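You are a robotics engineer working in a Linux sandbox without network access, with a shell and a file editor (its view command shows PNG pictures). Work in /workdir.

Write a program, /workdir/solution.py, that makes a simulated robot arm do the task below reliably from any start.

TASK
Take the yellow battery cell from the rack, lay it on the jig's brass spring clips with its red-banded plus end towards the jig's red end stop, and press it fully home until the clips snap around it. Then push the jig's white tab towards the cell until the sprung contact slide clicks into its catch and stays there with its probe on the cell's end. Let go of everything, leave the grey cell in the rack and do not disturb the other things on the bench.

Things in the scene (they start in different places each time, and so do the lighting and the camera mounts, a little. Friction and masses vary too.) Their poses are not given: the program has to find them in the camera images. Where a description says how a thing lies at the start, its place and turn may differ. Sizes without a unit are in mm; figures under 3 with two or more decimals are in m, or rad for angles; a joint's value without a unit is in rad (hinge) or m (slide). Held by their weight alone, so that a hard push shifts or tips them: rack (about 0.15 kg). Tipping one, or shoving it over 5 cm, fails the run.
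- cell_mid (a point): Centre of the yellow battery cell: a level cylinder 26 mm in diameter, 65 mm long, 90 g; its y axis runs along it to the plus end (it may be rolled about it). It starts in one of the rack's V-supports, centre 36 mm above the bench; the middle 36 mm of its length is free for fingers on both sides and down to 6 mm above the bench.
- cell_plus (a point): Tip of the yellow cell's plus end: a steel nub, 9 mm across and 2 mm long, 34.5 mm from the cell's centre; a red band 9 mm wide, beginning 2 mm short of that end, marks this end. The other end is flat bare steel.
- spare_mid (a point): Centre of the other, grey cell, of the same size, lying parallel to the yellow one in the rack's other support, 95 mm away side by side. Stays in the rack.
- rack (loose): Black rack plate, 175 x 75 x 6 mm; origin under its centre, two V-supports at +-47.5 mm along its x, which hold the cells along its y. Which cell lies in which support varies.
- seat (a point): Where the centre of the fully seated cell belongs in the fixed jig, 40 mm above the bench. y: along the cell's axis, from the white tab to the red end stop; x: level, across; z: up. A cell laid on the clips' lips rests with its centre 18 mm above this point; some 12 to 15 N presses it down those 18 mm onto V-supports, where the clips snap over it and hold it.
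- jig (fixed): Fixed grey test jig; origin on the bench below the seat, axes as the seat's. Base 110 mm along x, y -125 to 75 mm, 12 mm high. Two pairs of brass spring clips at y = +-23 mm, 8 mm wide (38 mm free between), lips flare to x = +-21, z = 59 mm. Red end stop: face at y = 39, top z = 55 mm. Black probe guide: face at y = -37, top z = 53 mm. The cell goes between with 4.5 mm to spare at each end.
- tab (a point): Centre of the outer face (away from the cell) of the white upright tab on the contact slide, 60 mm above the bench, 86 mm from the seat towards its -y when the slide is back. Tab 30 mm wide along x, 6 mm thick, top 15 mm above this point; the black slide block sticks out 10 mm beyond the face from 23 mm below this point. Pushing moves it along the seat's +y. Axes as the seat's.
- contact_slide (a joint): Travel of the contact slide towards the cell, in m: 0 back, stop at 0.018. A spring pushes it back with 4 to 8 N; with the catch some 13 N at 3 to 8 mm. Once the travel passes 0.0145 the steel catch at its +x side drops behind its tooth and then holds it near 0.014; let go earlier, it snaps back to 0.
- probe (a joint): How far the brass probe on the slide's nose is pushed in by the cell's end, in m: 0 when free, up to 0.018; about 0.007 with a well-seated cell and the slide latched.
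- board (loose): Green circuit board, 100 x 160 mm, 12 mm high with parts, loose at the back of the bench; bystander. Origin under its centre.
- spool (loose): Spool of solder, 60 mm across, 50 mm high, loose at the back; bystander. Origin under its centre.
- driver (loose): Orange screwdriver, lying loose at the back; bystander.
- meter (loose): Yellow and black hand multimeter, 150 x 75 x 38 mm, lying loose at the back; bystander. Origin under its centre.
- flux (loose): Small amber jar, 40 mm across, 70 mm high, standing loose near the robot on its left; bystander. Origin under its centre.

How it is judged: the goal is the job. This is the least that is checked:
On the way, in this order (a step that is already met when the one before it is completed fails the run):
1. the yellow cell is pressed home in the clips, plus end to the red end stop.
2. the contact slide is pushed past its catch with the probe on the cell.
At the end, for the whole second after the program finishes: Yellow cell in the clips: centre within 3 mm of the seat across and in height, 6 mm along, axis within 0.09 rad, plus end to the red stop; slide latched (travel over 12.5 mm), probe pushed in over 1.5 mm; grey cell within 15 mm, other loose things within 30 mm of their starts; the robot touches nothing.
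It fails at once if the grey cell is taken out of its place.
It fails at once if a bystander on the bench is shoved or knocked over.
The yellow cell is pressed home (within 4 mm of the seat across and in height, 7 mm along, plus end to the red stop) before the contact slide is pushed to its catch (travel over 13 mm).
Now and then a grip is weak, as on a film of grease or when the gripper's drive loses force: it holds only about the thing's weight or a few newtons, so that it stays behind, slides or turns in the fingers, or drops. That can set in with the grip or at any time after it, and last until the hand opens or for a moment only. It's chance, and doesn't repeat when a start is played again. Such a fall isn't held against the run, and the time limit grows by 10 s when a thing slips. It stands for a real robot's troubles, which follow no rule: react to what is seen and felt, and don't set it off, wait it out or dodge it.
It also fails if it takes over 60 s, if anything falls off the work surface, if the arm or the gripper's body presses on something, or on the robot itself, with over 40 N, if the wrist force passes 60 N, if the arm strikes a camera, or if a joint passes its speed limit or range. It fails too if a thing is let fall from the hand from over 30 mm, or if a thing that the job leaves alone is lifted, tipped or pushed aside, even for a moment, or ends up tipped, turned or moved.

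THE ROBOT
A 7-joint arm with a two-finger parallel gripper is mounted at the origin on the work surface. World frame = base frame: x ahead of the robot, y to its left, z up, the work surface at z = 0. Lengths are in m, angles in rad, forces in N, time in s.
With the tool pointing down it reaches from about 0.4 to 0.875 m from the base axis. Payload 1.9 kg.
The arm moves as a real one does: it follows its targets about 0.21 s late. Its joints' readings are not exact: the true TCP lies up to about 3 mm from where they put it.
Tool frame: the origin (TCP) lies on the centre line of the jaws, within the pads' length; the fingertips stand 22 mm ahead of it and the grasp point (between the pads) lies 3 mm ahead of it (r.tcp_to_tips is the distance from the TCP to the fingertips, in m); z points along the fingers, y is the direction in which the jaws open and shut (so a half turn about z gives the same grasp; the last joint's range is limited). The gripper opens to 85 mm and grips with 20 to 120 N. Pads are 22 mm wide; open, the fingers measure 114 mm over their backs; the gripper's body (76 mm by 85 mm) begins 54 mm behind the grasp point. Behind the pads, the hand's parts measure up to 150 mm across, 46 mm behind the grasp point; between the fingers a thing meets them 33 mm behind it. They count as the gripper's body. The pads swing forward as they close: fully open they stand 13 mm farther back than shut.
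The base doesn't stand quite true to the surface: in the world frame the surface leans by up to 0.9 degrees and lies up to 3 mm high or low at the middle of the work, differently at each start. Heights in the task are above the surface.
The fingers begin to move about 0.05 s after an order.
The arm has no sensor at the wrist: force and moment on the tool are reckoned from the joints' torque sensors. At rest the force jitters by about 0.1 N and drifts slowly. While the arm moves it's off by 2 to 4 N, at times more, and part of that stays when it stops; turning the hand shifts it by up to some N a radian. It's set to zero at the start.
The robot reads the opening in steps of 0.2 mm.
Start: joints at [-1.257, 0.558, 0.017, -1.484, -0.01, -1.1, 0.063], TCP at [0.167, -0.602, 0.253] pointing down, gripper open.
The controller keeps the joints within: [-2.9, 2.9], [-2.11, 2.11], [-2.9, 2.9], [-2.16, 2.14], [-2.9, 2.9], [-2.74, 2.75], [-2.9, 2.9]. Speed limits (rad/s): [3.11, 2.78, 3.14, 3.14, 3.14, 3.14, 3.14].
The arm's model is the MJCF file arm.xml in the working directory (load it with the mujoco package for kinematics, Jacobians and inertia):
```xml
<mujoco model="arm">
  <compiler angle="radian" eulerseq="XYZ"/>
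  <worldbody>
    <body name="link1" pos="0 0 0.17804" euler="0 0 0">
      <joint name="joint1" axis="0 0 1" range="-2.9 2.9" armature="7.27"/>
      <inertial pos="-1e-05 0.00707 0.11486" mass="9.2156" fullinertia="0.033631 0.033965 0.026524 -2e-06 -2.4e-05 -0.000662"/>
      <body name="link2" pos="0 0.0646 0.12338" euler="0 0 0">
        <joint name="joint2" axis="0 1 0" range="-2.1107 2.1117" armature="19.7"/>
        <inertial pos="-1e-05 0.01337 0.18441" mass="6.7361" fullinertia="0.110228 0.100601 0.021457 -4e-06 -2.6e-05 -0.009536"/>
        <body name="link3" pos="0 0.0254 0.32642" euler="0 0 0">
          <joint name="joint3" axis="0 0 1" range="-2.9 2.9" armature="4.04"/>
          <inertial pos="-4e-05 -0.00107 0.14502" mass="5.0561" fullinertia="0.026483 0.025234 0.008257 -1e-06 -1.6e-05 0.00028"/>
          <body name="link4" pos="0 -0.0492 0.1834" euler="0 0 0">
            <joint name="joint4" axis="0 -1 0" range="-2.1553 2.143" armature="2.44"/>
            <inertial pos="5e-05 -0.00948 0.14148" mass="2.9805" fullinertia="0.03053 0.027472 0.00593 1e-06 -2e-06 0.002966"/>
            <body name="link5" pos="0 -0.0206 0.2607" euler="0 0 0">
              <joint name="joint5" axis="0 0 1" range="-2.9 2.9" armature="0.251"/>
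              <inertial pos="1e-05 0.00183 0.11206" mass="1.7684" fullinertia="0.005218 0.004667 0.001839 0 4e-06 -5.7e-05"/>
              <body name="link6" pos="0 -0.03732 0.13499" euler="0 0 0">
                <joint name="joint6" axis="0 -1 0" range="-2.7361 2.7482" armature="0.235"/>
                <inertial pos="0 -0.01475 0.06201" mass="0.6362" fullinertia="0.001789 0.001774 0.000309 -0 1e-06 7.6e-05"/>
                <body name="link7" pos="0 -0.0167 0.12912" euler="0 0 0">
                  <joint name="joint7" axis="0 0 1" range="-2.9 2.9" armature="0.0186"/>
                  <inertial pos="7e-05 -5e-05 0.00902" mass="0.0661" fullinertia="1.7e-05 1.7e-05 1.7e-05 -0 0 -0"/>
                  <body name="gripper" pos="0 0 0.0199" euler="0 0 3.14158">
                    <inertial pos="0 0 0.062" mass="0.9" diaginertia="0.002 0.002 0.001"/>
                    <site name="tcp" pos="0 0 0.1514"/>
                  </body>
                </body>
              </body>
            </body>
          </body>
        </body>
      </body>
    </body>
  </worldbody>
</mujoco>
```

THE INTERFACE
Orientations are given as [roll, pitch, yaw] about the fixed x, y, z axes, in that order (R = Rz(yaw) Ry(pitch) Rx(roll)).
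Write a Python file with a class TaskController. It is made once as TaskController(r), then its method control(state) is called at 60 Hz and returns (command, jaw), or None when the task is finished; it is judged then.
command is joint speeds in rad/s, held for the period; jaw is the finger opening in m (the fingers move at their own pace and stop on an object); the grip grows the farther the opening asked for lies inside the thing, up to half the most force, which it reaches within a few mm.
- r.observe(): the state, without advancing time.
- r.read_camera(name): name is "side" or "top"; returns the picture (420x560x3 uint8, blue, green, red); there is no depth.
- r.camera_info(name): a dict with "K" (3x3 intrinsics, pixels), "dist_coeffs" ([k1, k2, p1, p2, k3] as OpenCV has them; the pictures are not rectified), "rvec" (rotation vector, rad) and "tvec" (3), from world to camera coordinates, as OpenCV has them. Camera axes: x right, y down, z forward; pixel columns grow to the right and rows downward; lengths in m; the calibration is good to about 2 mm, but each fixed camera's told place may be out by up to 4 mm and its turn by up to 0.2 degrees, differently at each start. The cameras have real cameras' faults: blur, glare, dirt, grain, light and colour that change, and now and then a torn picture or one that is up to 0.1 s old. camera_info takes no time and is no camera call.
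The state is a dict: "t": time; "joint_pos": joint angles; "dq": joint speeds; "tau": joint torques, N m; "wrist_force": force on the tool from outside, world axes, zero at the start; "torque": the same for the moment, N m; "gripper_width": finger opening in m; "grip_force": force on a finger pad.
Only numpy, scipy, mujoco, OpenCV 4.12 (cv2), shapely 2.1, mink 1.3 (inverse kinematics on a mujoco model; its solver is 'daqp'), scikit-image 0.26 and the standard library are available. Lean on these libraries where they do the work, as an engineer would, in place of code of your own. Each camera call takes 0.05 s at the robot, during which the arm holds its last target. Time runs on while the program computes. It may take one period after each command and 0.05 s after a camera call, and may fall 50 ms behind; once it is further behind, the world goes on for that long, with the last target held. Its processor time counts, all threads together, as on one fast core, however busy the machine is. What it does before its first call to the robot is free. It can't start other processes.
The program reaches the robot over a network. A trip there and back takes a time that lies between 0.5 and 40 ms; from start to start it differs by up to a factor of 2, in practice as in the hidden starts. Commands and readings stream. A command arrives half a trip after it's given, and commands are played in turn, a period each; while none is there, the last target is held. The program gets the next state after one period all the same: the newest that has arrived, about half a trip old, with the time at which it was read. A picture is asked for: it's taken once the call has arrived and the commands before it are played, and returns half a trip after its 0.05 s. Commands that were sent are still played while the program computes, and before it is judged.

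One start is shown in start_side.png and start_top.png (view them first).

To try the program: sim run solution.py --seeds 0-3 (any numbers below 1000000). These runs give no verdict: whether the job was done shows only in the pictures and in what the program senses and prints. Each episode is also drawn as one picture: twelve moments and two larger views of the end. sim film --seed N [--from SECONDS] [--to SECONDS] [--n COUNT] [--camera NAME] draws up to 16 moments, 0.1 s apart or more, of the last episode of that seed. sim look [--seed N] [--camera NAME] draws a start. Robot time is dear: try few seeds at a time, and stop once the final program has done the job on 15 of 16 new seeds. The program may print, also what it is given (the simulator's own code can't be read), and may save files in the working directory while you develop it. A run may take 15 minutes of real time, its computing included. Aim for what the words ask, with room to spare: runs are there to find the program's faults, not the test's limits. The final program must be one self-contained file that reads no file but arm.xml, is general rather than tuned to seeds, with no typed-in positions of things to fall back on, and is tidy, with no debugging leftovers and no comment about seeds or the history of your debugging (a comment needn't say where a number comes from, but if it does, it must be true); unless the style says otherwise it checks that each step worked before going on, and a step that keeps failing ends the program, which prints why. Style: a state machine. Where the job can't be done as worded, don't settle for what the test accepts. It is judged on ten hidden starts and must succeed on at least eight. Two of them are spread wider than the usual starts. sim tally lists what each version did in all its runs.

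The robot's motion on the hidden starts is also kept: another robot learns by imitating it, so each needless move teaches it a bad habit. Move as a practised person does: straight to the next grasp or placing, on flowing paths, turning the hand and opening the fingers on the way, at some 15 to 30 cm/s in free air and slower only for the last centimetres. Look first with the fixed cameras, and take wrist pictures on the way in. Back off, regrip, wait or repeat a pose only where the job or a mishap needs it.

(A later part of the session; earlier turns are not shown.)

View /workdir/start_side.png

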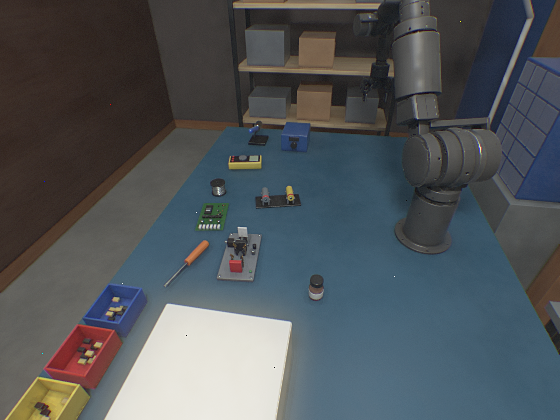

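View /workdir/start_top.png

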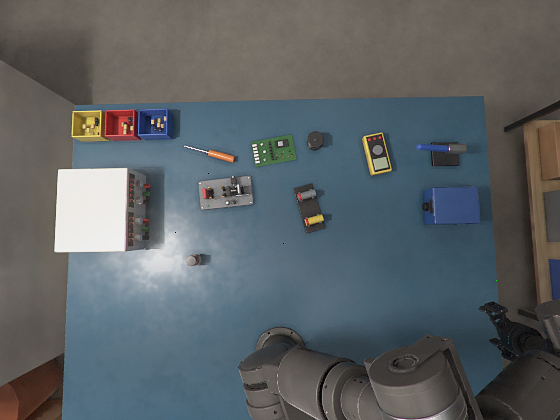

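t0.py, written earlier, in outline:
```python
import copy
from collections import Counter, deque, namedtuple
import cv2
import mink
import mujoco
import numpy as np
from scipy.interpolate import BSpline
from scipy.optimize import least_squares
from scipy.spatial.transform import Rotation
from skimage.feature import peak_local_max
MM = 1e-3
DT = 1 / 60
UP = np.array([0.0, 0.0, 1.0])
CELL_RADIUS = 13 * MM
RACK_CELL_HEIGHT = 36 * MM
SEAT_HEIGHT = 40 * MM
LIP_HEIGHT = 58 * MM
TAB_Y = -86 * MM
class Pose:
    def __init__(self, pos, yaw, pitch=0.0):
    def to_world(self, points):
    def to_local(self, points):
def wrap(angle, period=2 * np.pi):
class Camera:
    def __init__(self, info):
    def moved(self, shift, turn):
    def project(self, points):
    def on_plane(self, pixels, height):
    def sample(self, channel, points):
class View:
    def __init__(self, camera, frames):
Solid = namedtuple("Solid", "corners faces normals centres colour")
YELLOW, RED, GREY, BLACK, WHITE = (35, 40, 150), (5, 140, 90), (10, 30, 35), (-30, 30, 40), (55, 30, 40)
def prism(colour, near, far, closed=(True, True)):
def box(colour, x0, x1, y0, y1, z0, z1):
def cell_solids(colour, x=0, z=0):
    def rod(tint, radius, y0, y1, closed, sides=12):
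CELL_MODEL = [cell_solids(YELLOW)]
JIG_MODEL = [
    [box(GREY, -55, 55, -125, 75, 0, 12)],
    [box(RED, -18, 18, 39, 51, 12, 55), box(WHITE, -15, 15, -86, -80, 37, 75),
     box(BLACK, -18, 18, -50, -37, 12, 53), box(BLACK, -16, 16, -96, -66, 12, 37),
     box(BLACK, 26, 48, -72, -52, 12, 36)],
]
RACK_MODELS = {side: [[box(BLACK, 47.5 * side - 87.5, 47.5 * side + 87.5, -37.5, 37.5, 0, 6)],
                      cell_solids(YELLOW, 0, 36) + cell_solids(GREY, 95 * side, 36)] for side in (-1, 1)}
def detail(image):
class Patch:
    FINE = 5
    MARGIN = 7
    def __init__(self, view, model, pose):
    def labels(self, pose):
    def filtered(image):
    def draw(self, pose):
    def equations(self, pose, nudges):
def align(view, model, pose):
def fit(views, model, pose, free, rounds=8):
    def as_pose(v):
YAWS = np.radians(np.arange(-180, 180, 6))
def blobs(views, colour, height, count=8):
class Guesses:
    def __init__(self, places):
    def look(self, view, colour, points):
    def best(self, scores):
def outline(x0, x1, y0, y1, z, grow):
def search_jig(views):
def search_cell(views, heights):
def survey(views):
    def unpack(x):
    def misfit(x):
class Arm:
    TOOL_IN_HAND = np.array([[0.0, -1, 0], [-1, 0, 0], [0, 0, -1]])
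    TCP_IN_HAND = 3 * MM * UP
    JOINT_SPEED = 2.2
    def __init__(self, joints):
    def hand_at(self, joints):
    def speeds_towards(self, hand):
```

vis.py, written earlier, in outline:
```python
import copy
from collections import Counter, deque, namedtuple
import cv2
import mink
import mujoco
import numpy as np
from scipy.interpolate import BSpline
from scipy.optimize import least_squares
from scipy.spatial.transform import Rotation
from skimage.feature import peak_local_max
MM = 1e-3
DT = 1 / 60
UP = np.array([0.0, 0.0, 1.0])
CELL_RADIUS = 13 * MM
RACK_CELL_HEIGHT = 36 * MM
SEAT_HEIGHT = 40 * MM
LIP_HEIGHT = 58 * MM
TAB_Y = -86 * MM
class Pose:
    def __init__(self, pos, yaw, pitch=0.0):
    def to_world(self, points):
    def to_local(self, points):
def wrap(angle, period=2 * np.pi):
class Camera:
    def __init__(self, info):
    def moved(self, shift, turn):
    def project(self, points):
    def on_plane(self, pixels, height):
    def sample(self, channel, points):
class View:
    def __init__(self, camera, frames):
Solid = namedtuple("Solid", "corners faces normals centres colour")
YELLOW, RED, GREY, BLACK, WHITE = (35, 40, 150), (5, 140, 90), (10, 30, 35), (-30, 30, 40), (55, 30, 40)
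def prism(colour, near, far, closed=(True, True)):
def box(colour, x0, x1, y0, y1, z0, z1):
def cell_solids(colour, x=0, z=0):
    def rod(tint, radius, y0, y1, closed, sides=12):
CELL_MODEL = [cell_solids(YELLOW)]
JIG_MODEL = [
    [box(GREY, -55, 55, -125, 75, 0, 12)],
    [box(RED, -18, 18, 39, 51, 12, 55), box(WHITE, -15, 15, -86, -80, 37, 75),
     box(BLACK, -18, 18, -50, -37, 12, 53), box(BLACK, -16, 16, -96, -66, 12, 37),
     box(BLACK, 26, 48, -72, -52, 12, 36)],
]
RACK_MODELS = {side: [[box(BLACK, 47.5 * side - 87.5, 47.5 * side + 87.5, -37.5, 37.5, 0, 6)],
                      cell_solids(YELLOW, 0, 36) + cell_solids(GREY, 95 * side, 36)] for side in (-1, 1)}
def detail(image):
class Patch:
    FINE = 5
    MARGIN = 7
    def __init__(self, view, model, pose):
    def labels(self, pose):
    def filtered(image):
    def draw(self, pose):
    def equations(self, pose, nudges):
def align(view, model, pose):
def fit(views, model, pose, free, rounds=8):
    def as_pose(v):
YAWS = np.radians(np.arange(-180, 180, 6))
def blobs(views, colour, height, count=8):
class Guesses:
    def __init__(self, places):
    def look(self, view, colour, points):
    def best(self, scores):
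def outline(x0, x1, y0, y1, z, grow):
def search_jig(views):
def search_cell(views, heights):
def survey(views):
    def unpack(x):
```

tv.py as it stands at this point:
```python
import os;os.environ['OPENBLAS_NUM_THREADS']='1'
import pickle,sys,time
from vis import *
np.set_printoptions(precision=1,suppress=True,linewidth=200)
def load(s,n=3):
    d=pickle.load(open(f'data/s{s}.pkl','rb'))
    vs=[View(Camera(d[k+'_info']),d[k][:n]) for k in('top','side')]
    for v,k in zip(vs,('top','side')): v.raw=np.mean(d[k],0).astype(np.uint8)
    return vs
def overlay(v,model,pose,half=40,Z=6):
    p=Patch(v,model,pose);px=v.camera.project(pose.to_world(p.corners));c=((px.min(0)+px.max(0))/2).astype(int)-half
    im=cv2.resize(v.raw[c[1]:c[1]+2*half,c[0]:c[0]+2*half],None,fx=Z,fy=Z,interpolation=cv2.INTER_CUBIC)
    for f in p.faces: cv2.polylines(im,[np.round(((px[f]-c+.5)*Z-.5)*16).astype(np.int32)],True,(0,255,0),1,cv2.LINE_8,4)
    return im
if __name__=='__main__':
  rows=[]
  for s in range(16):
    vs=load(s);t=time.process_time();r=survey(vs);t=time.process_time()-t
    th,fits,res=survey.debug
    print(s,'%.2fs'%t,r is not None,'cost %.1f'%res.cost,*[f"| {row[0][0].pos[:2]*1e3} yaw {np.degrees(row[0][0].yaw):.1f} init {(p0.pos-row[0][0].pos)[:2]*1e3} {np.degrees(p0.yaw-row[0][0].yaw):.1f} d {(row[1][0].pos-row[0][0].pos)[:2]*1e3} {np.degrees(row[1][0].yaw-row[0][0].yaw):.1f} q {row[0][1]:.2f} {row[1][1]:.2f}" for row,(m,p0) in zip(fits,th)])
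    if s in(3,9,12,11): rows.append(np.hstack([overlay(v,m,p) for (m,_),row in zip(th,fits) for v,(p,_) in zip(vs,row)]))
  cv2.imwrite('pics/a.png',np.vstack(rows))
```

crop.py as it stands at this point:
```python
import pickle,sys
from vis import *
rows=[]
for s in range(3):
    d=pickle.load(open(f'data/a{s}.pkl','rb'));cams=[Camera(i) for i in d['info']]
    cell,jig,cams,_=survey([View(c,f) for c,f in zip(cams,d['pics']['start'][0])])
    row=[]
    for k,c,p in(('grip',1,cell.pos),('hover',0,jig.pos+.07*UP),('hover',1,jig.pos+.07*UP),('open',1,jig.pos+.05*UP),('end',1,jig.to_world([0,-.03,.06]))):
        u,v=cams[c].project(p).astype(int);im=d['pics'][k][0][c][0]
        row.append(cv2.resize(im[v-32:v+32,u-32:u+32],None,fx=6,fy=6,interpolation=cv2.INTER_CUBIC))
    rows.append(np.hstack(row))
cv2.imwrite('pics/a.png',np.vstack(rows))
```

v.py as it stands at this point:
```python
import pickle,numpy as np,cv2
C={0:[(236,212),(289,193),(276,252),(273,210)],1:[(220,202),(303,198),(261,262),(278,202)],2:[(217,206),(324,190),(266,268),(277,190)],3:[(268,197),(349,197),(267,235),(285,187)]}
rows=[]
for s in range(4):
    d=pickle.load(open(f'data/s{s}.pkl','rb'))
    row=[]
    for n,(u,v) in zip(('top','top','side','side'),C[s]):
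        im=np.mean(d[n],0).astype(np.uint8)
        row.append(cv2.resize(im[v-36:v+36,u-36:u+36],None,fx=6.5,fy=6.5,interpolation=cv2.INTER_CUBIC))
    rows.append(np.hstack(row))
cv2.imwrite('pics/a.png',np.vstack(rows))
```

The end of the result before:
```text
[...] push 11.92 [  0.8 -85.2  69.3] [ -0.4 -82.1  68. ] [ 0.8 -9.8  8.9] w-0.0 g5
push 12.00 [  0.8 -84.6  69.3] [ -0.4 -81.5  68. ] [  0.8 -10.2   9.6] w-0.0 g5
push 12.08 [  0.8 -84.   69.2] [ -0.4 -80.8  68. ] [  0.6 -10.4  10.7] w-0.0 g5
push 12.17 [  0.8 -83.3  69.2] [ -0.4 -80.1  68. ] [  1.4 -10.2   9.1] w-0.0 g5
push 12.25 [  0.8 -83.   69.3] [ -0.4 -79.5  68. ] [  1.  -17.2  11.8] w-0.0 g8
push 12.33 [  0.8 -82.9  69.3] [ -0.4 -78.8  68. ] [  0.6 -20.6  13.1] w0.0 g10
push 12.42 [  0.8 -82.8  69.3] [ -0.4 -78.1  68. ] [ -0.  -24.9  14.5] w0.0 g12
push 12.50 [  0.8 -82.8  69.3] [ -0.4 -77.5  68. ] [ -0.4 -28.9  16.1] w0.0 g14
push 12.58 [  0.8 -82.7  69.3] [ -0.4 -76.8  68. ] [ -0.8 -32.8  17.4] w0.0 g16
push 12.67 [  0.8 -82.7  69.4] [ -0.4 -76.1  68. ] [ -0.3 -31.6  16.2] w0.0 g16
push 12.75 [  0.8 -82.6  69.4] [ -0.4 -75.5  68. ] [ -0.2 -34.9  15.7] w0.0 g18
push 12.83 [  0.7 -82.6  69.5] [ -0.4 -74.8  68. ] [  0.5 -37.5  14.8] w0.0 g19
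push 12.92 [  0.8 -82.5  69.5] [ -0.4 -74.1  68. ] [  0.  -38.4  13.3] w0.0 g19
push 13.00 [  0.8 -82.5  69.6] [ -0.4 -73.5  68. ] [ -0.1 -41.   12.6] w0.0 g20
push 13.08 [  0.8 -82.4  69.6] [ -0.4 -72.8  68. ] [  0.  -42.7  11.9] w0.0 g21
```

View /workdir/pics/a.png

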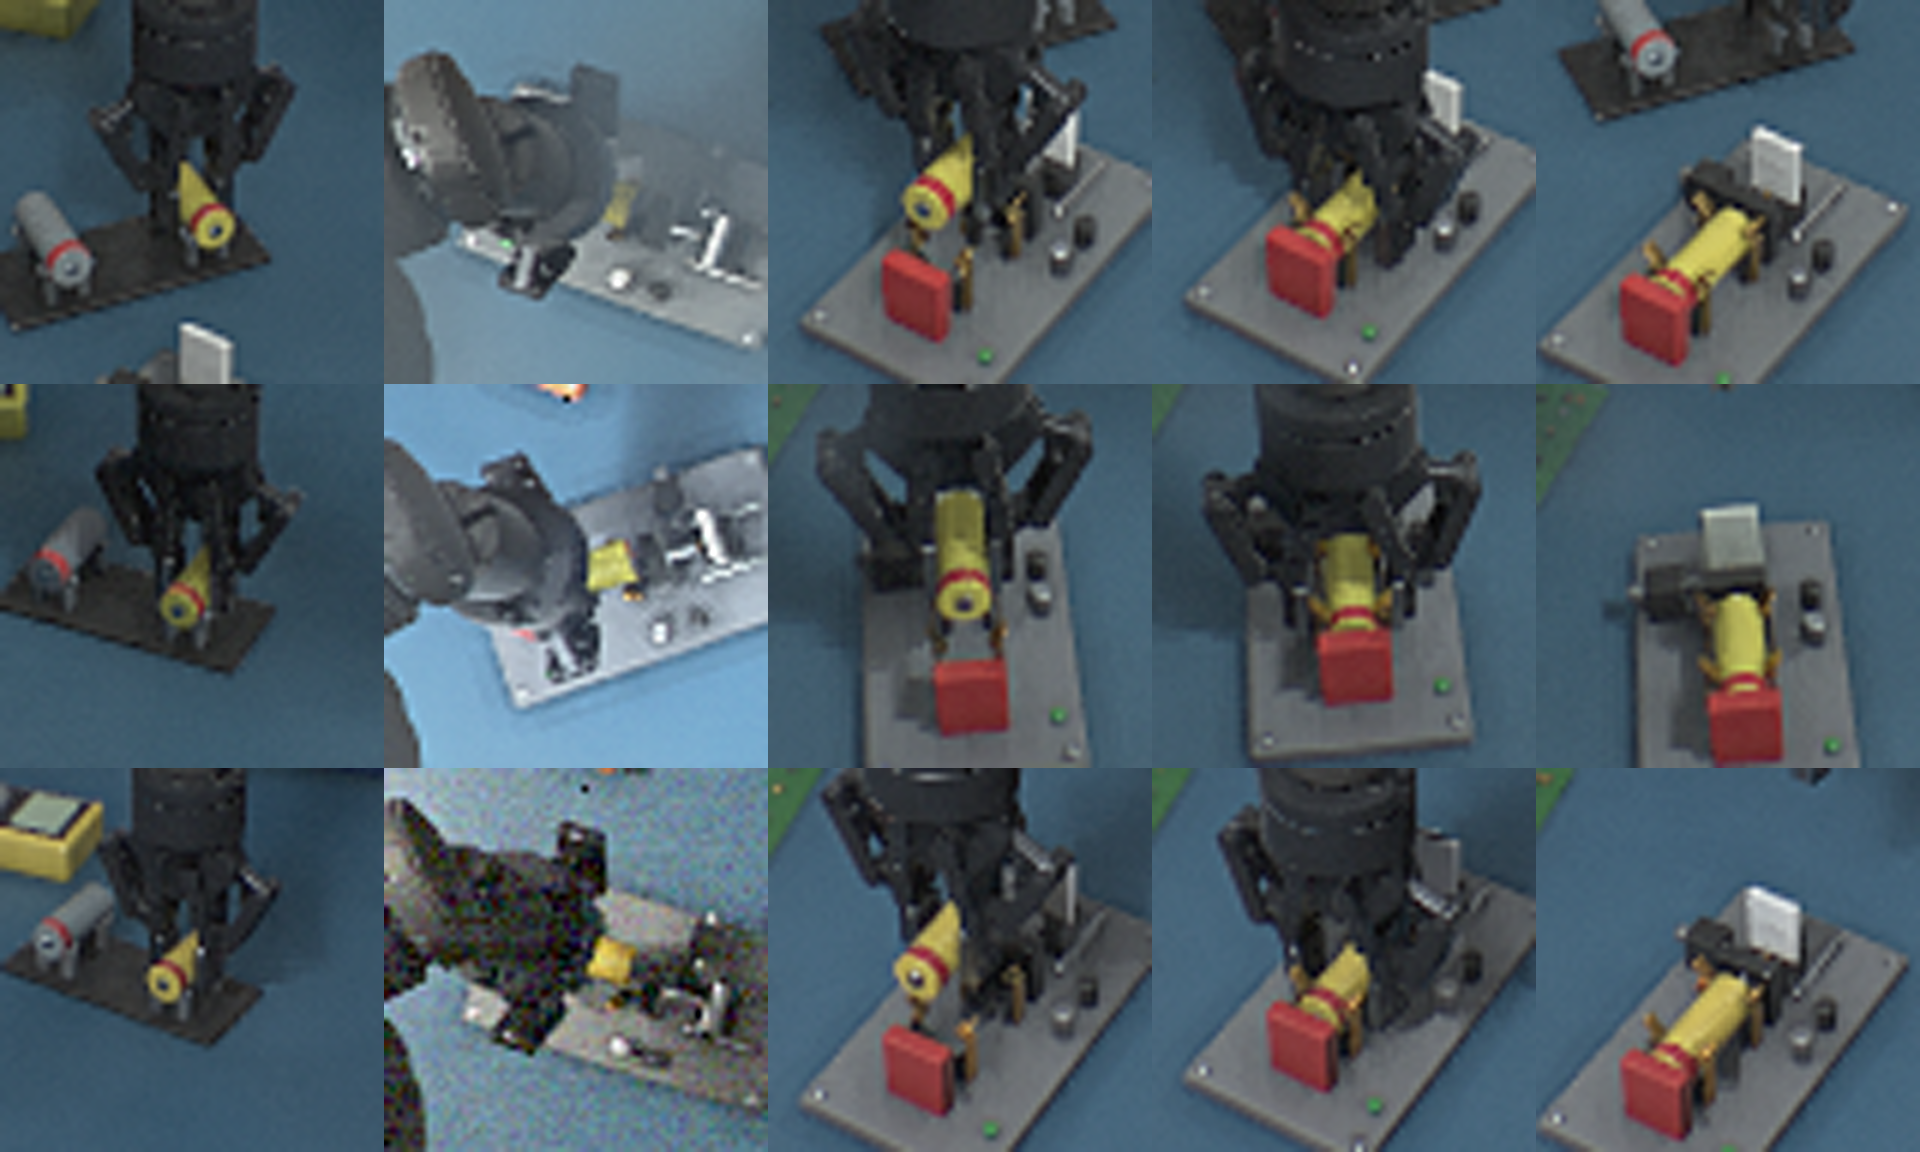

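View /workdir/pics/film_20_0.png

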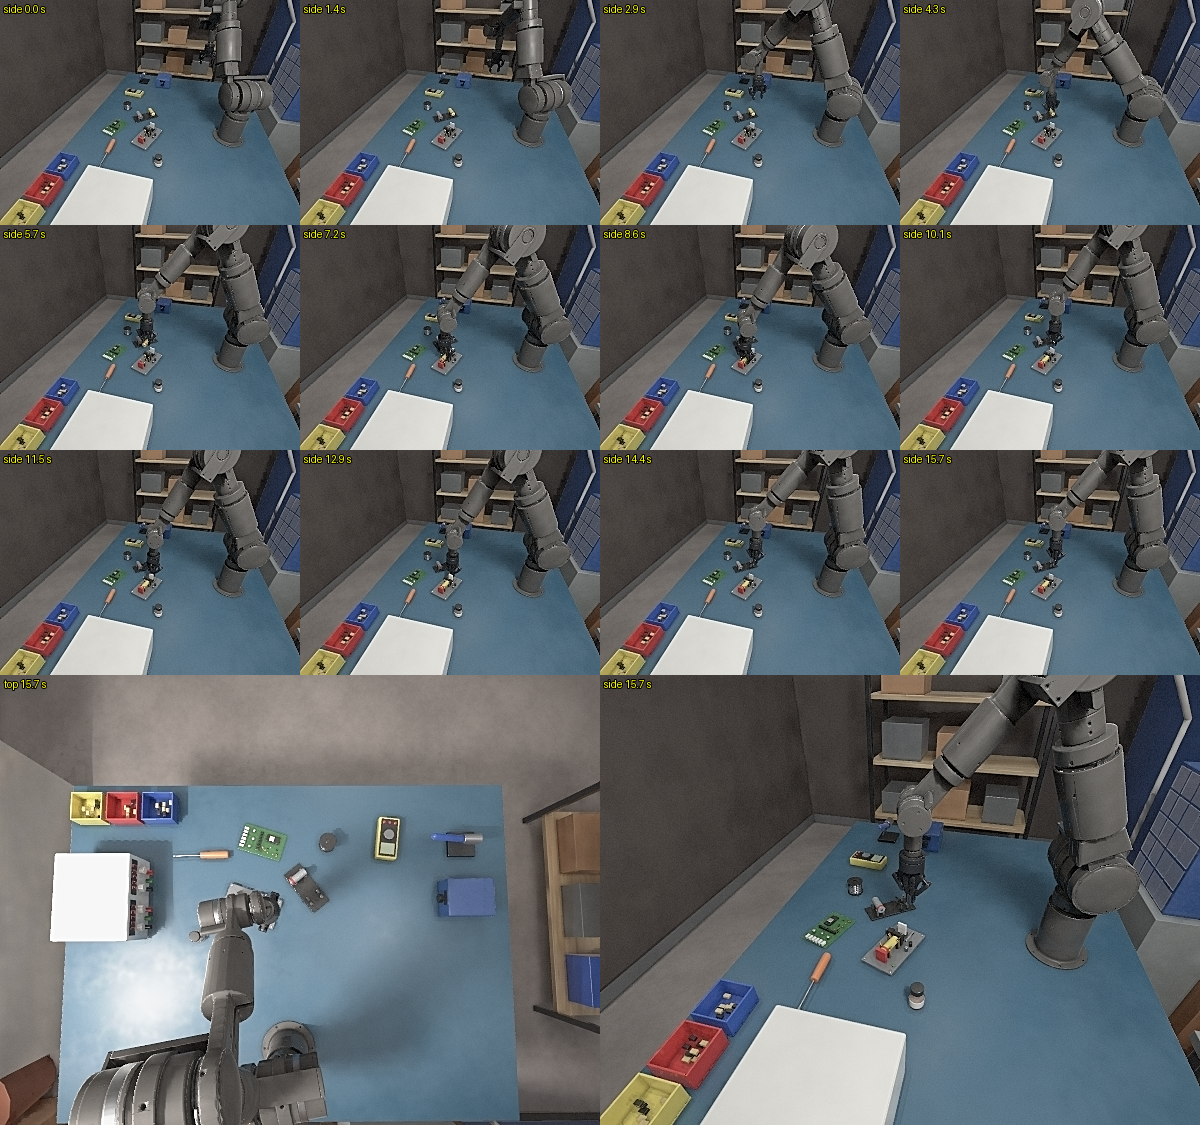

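```bash
cd /workdir; cat > fr.py <<'E'
import pickle
from t0 import *
from scipy.signal import lfilter
W=1800;img=np.full((1400,W,3),255,np.uint8);D=[]
for s in range(3):
    d=pickle.load(open(f'data/a{s}.pkl','rb'));cams=[Camera(i) for i in d['info']]
    cell,jig,cams,_=survey([View(c,f) for c,f in zip(cams,d['pics']['start'][0])])
    L=d['log'];a=Arm(L[0][1]['joint_pos']);Q=[]
    # replay first two sweeps for yaw
    yaws=[p.yaw for p in sweep(a.target,[cell.pos+.12*UP,cell.pos+.015*UP],cell)]
    y2=[p.yaw for p in sweep(cell,[cell.pos+.09*UP,jig.pos+.125*UP],Pose(jig.pos+.085*UP,jig.yaw))]
    for k,l in enumerate(L[:-1]):
        yaw={'reach':lambda:yaws.pop(0) if yaws else cell.yaw,'grip':lambda:cell.yaw,'carry':lambda:y2.pop(0) if y2 else jig.yaw}.get(l[0],lambda:jig.yaw)()
        a.speeds_towards(Pose(jig.to_world(L[k+1][3]),yaw));Q.append(a.ordered.q.copy())
    Q=np.array(Q);t=np.array([l[1]['t'] for l in L[:-1]]);q=np.array([l[1]['joint_pos'] for l in L[:-1]]);F=np.array([np.linalg.norm(l[4]) for l in L[:-1]])
    T=np.arange(t[0],t[-1],DT);rs=lambda x:np.array([np.interp(T,t,c) for c in x.T]).T
    tc=t[0]+np.r_[0,np.cumsum(np.where(np.diff(t)>.06,np.diff(t),DT))]
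    Q=np.array([np.interp(T,tc,c) for c in Q.T]).T;q=rs(q);D.append((T,Q,q,np.interp(T,t,F)))
    def model(p,x):
        y=np.interp(T-p[0],T,x)-x[0]
        for tau in p[1:]: k=DT/(DT+abs(tau));y=lfilter([k],[1,k-1],y)
        return y+x[0]
    for r,j in enumerate((0,1,3,5)):
        res=least_squares(lambda p:model(p,Q[:,j])-q[:,j],[.08,.05,.07],loss='soft_l1',f_scale=.001);print(s,j,res.x.round(3),res.x.sum().round(3))
        v=np.gradient(model(res.x,Q[:,j]),DT);y0=(s*4+r)*115+60
        cv2.line(img,(0,y0),(W,y0),(200,200,200));cv2.putText(img,f's{s} j{j+1}',(0,y0-30),0,.5,(0,0,0))
        for y,c in((res.fun*5000,(0,0,255)),(np.tanh(v*5)*30,(255,0,0)),(D[-1][3],(0,160,0))):cv2.polylines(img,[np.c_[T*120,y0-y].astype(np.int32)],False,c)
cv2.imwrite('pics/a.png',img);pickle.dump(D,open('data/D.pkl','wb'))
E
python fr.py
```

View /workdir/pics/a.png

```text
0 0 [0.099 0.031 0.096] 0.226
0 1 [0.161 0.    0.076] 0.237
0 3 [0.066 0.084 0.084] 0.235
0 5 [0.073 0.067 0.09 ] 0.229
1 0 [0.11  0.017 0.1  ] 0.227
1 1 [ 0.166 -0.     0.078] 0.244
1 3 [0.077 0.081 0.081] 0.238
1 5 [ 0.117 -0.     0.116] 0.234
2 0 [0.125 0.    0.099] 0.224
2 1 [ 0.169 -0.     0.071] 0.24
2 3 [0.083 0.047 0.104] 0.235
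2 5 [0.1   0.019 0.114] 0.232
```

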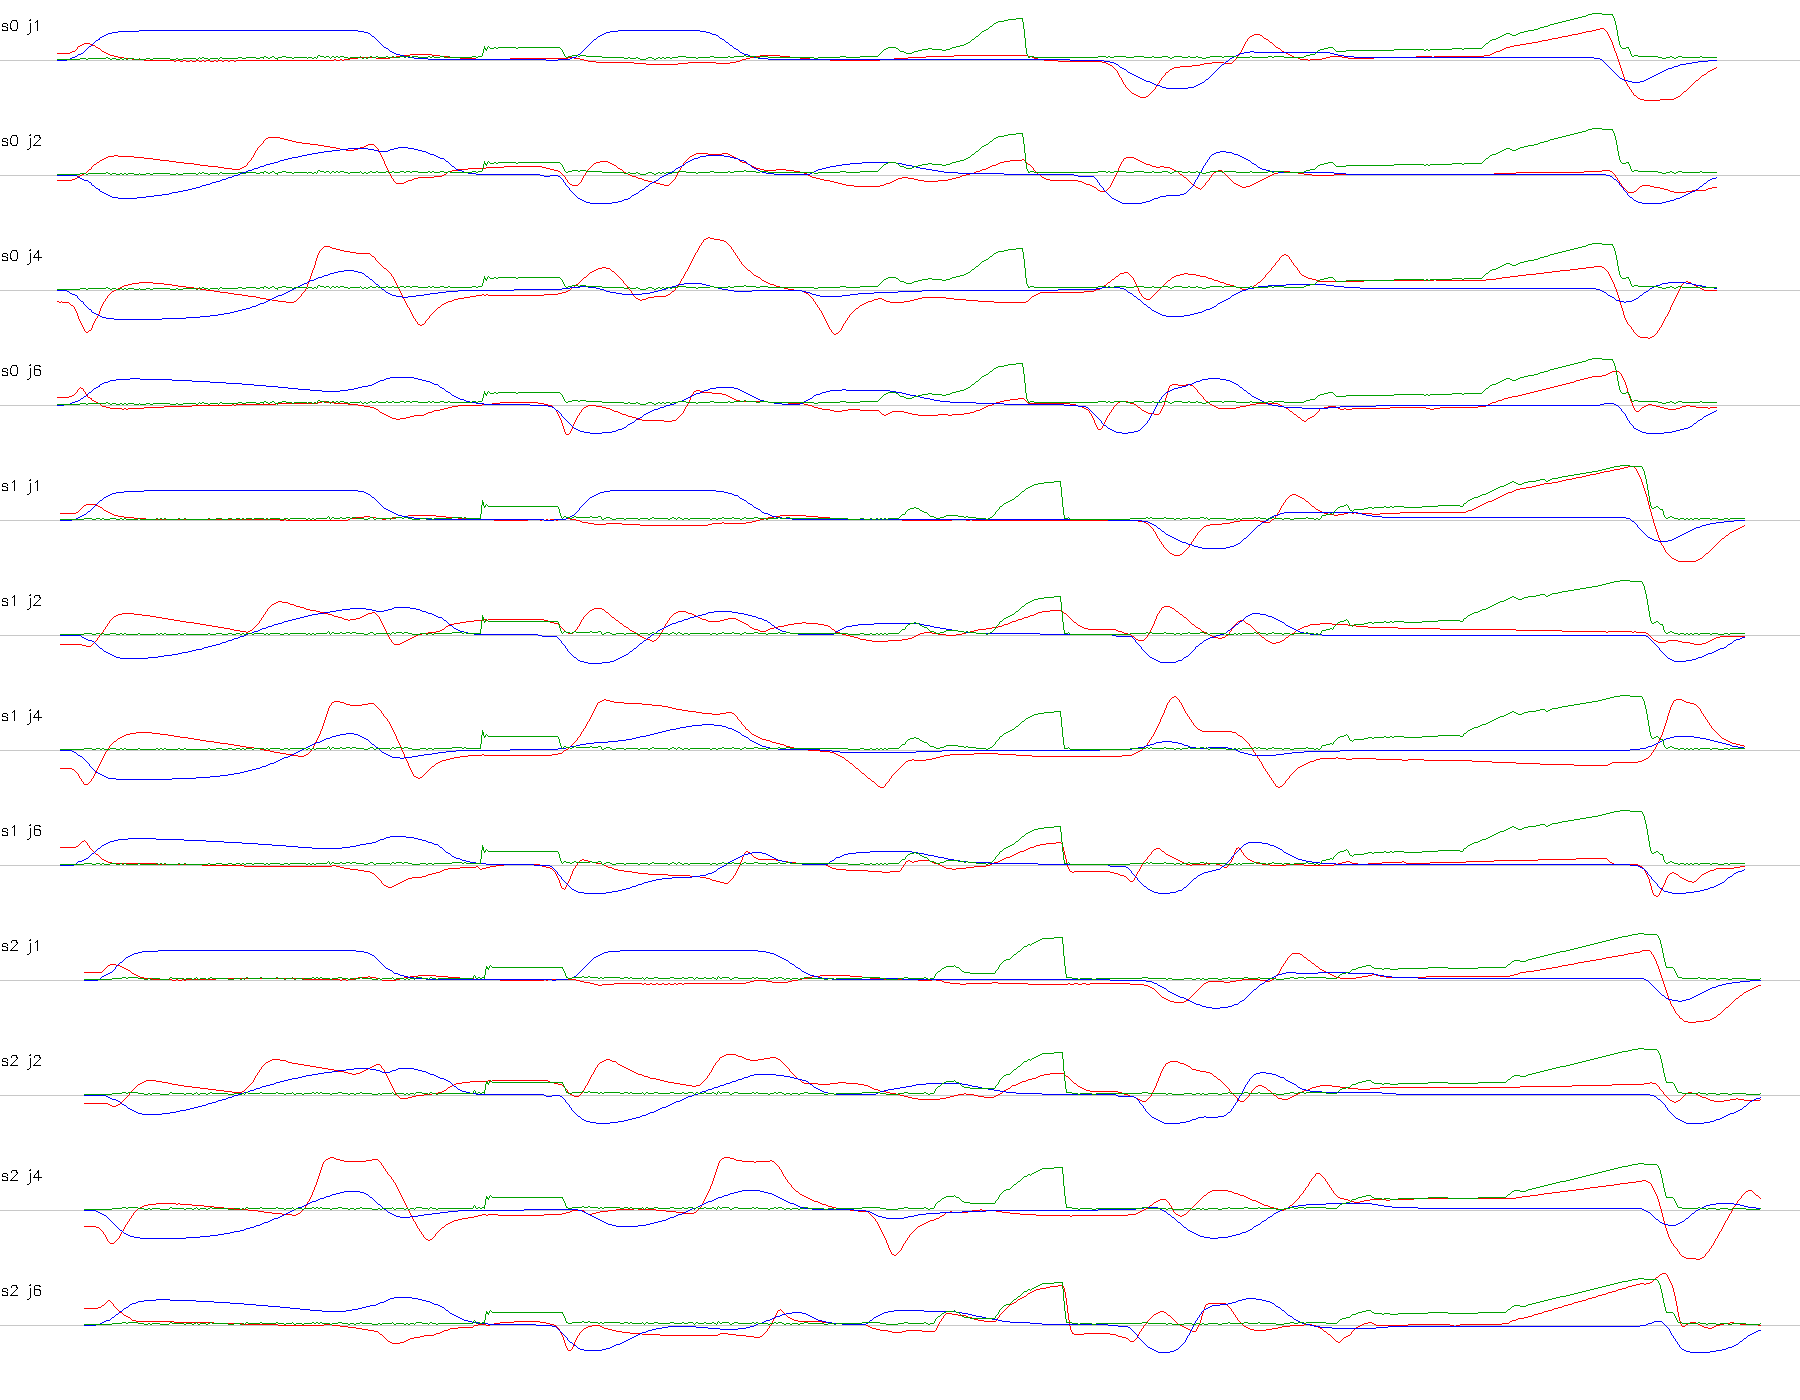

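```bash
cd /workdir; sim tally; cat > hv.py <<'E'
import pickle,sys,time
from vis import *
from tv import overlay
np.set_printoptions(precision=1,suppress=True,linewidth=200)
def rod(tint, radius, y0, y1, closed, sides=12):
    angles = (np.arange(sides) + 0.5) * 2 * np.pi / sides
    ring = [(radius * np.cos(a), radius * np.sin(a)) for a in angles]
    return prism(tint, [(u, y0, w) for u, w in ring], [(u, y1, w) for u, w in ring], closed)
def post(r,z0,z1):
    a=np.arange(16)*np.pi/8
    return prism(BLACK,np.c_[r*np.cos(a),r*np.sin(a),0*a+z0],np.c_[r*np.cos(a),r*np.sin(a),0*a+z1])
rows=[]
for s in range(3):
    d=pickle.load(open(f'data/a{s}.pkl','rb'));cams=[Camera(i) for i in d['info']]
    cell,jig,cams,_=survey([View(c,f) for c,f in zip(cams,d['pics']['start'][0])])
    def V(k,c=1):
        v=View(cams[c],d['pics'][k][0][c]);v.raw=d['pics'][k][0][c][0];return v
    m=survey.debug[0][0][0];m=[m[0],m[1][4:]];r=Pose(cell.pos-.036*UP,cell.yaw)
    p,q=fit([V('end')],m,align(V('end'),m,r)[0],(0,1,3));print(s,'rack shift',r.to_local(p.pos)*1e3,np.degrees(p.yaw-r.yaw),q)
    a=Arm(d['pics']['hover'][1]);h=a.target;v=V('hover');sd=np.sign(h.to_local(cams[1].centre)[0])
    c=cell_solids(YELLOW)
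    fing=lambda k:box(BLACK,12.5*k,26*k,-11,11,-19,60)
    row=[]
    for M in (CELL_MODEL,[[fing(-sd)],c,[fing(sd)]]):
        p,sc=align(v,M,h);p,q=fit([v],M,p,(0,2));px=cams[1].project(p.to_world([0,.025,0]));e=cams[1].on_plane(px,h.pos[2])[0]-h.to_world([0,.025,0])
        print('  ',e@h.rot*1e3,round(sc,2),round(q,2));row.append(overlay(v,M,p))
    row.append(overlay(v,[[post(38,60,140)],c],h))
    g=a.hand_at(d['pics']['grip'][1]);row.append(overlay(V('grip'),[[post(38,60,140)],c],g))
    rows.append(np.hstack(row))
cv2.imwrite('pics/a.png',np.vstack(rows))
E
python hv.py
```

View /workdir/pics/a.png

```text
version 1, grab.py: 16 runs, on seeds 0-15; peak wrist force 0 N, highest fall 0 mm, largest shift of a thing to be left alone 0 mm
version 2, ident.py: 1 runs, on seeds 0; peak wrist force 1 N, highest fall 0 mm, largest shift of a thing to be left alone 0 mm
version 3, t0.py: 3 runs, on seeds 0-2; peak wrist force 54 N, highest fall 0 mm, largest shift of a thing to be left alone 7 mm
The program as it stands hasn't run.
0 rack shift [1.  0.9 0. ] -0.2397643040146993 0.6619686
Traceback (most recent call last):
  File "/workdir/hv.py", line 20, in <module>
    a=Arm(d['pics']['hover'][1]);h=a.target;v=V('hover');sd=np.sign(h.to_local(cams[1].centre)[0])
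      ^^^
NameError: name 'Arm' is not defined
```

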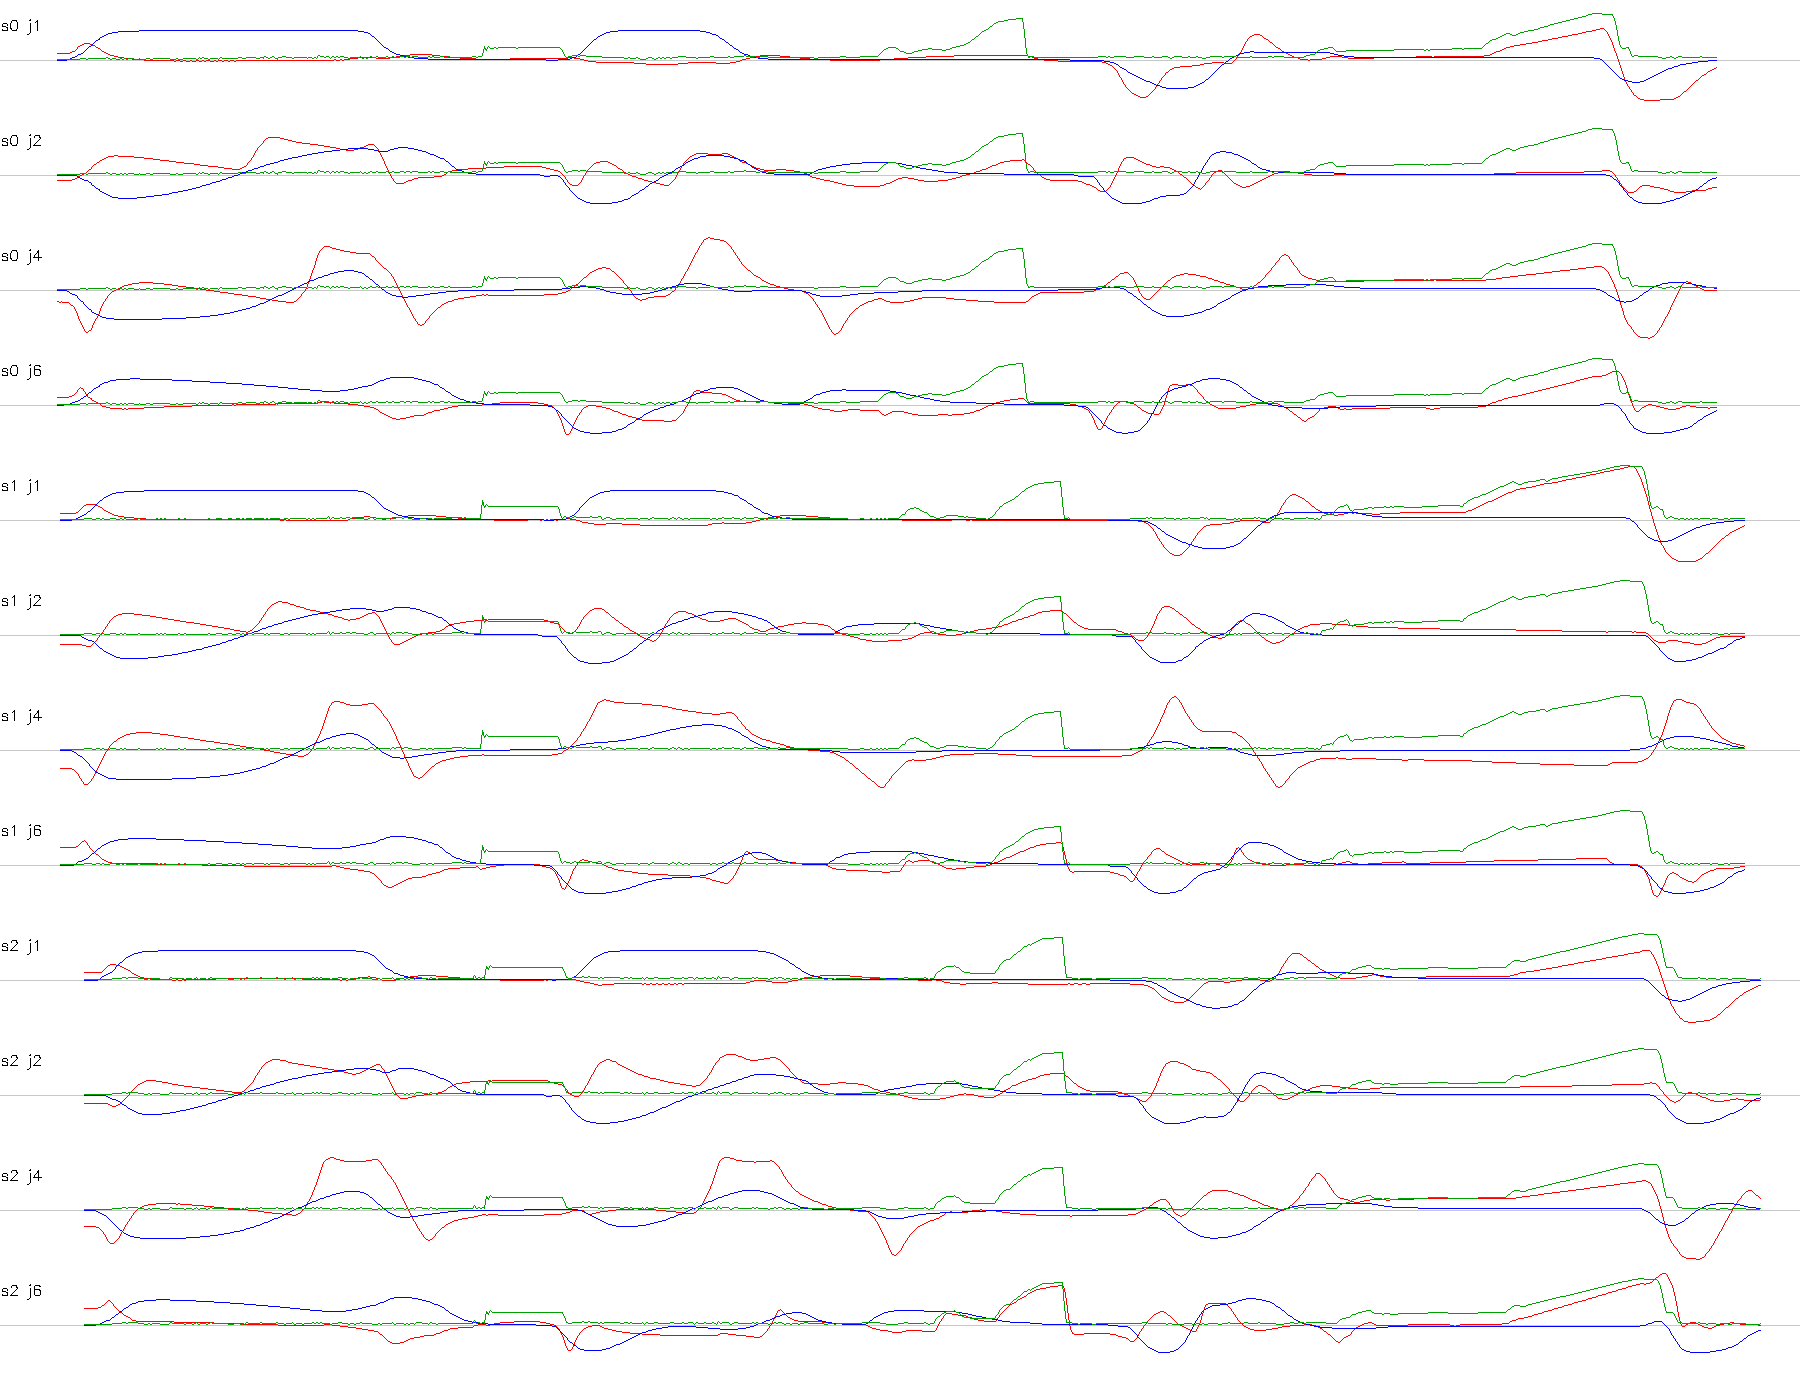

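```bash
cd /workdir; sed -i 's/^from vis import/from t0 import/' hv.py; python hv.py
```

View /workdir/pics/a.png

```text
0 rack shift [1.  0.9 0. ] -0.2397643040146993 0.6619686
   [1.8 3.4 0. ] 0.52 0.55
   [1.4 3.1 0. ] 0.63 0.6
1 rack shift [ 0.8 -0.5 -0. ] 0.5608166526405811 0.27507812
   [ 0.1 -0.8  0. ] 0.76 0.75
   [ 0.2 -0.9  0. ] 0.67 0.6
2 rack shift [ 6.7  1.3 -0. ] -0.6129003654584847 0.36094123
   [4.8 2.1 0. ] 0.52 0.53
   [5.1 2.2 0. ] 0.68 0.65
```

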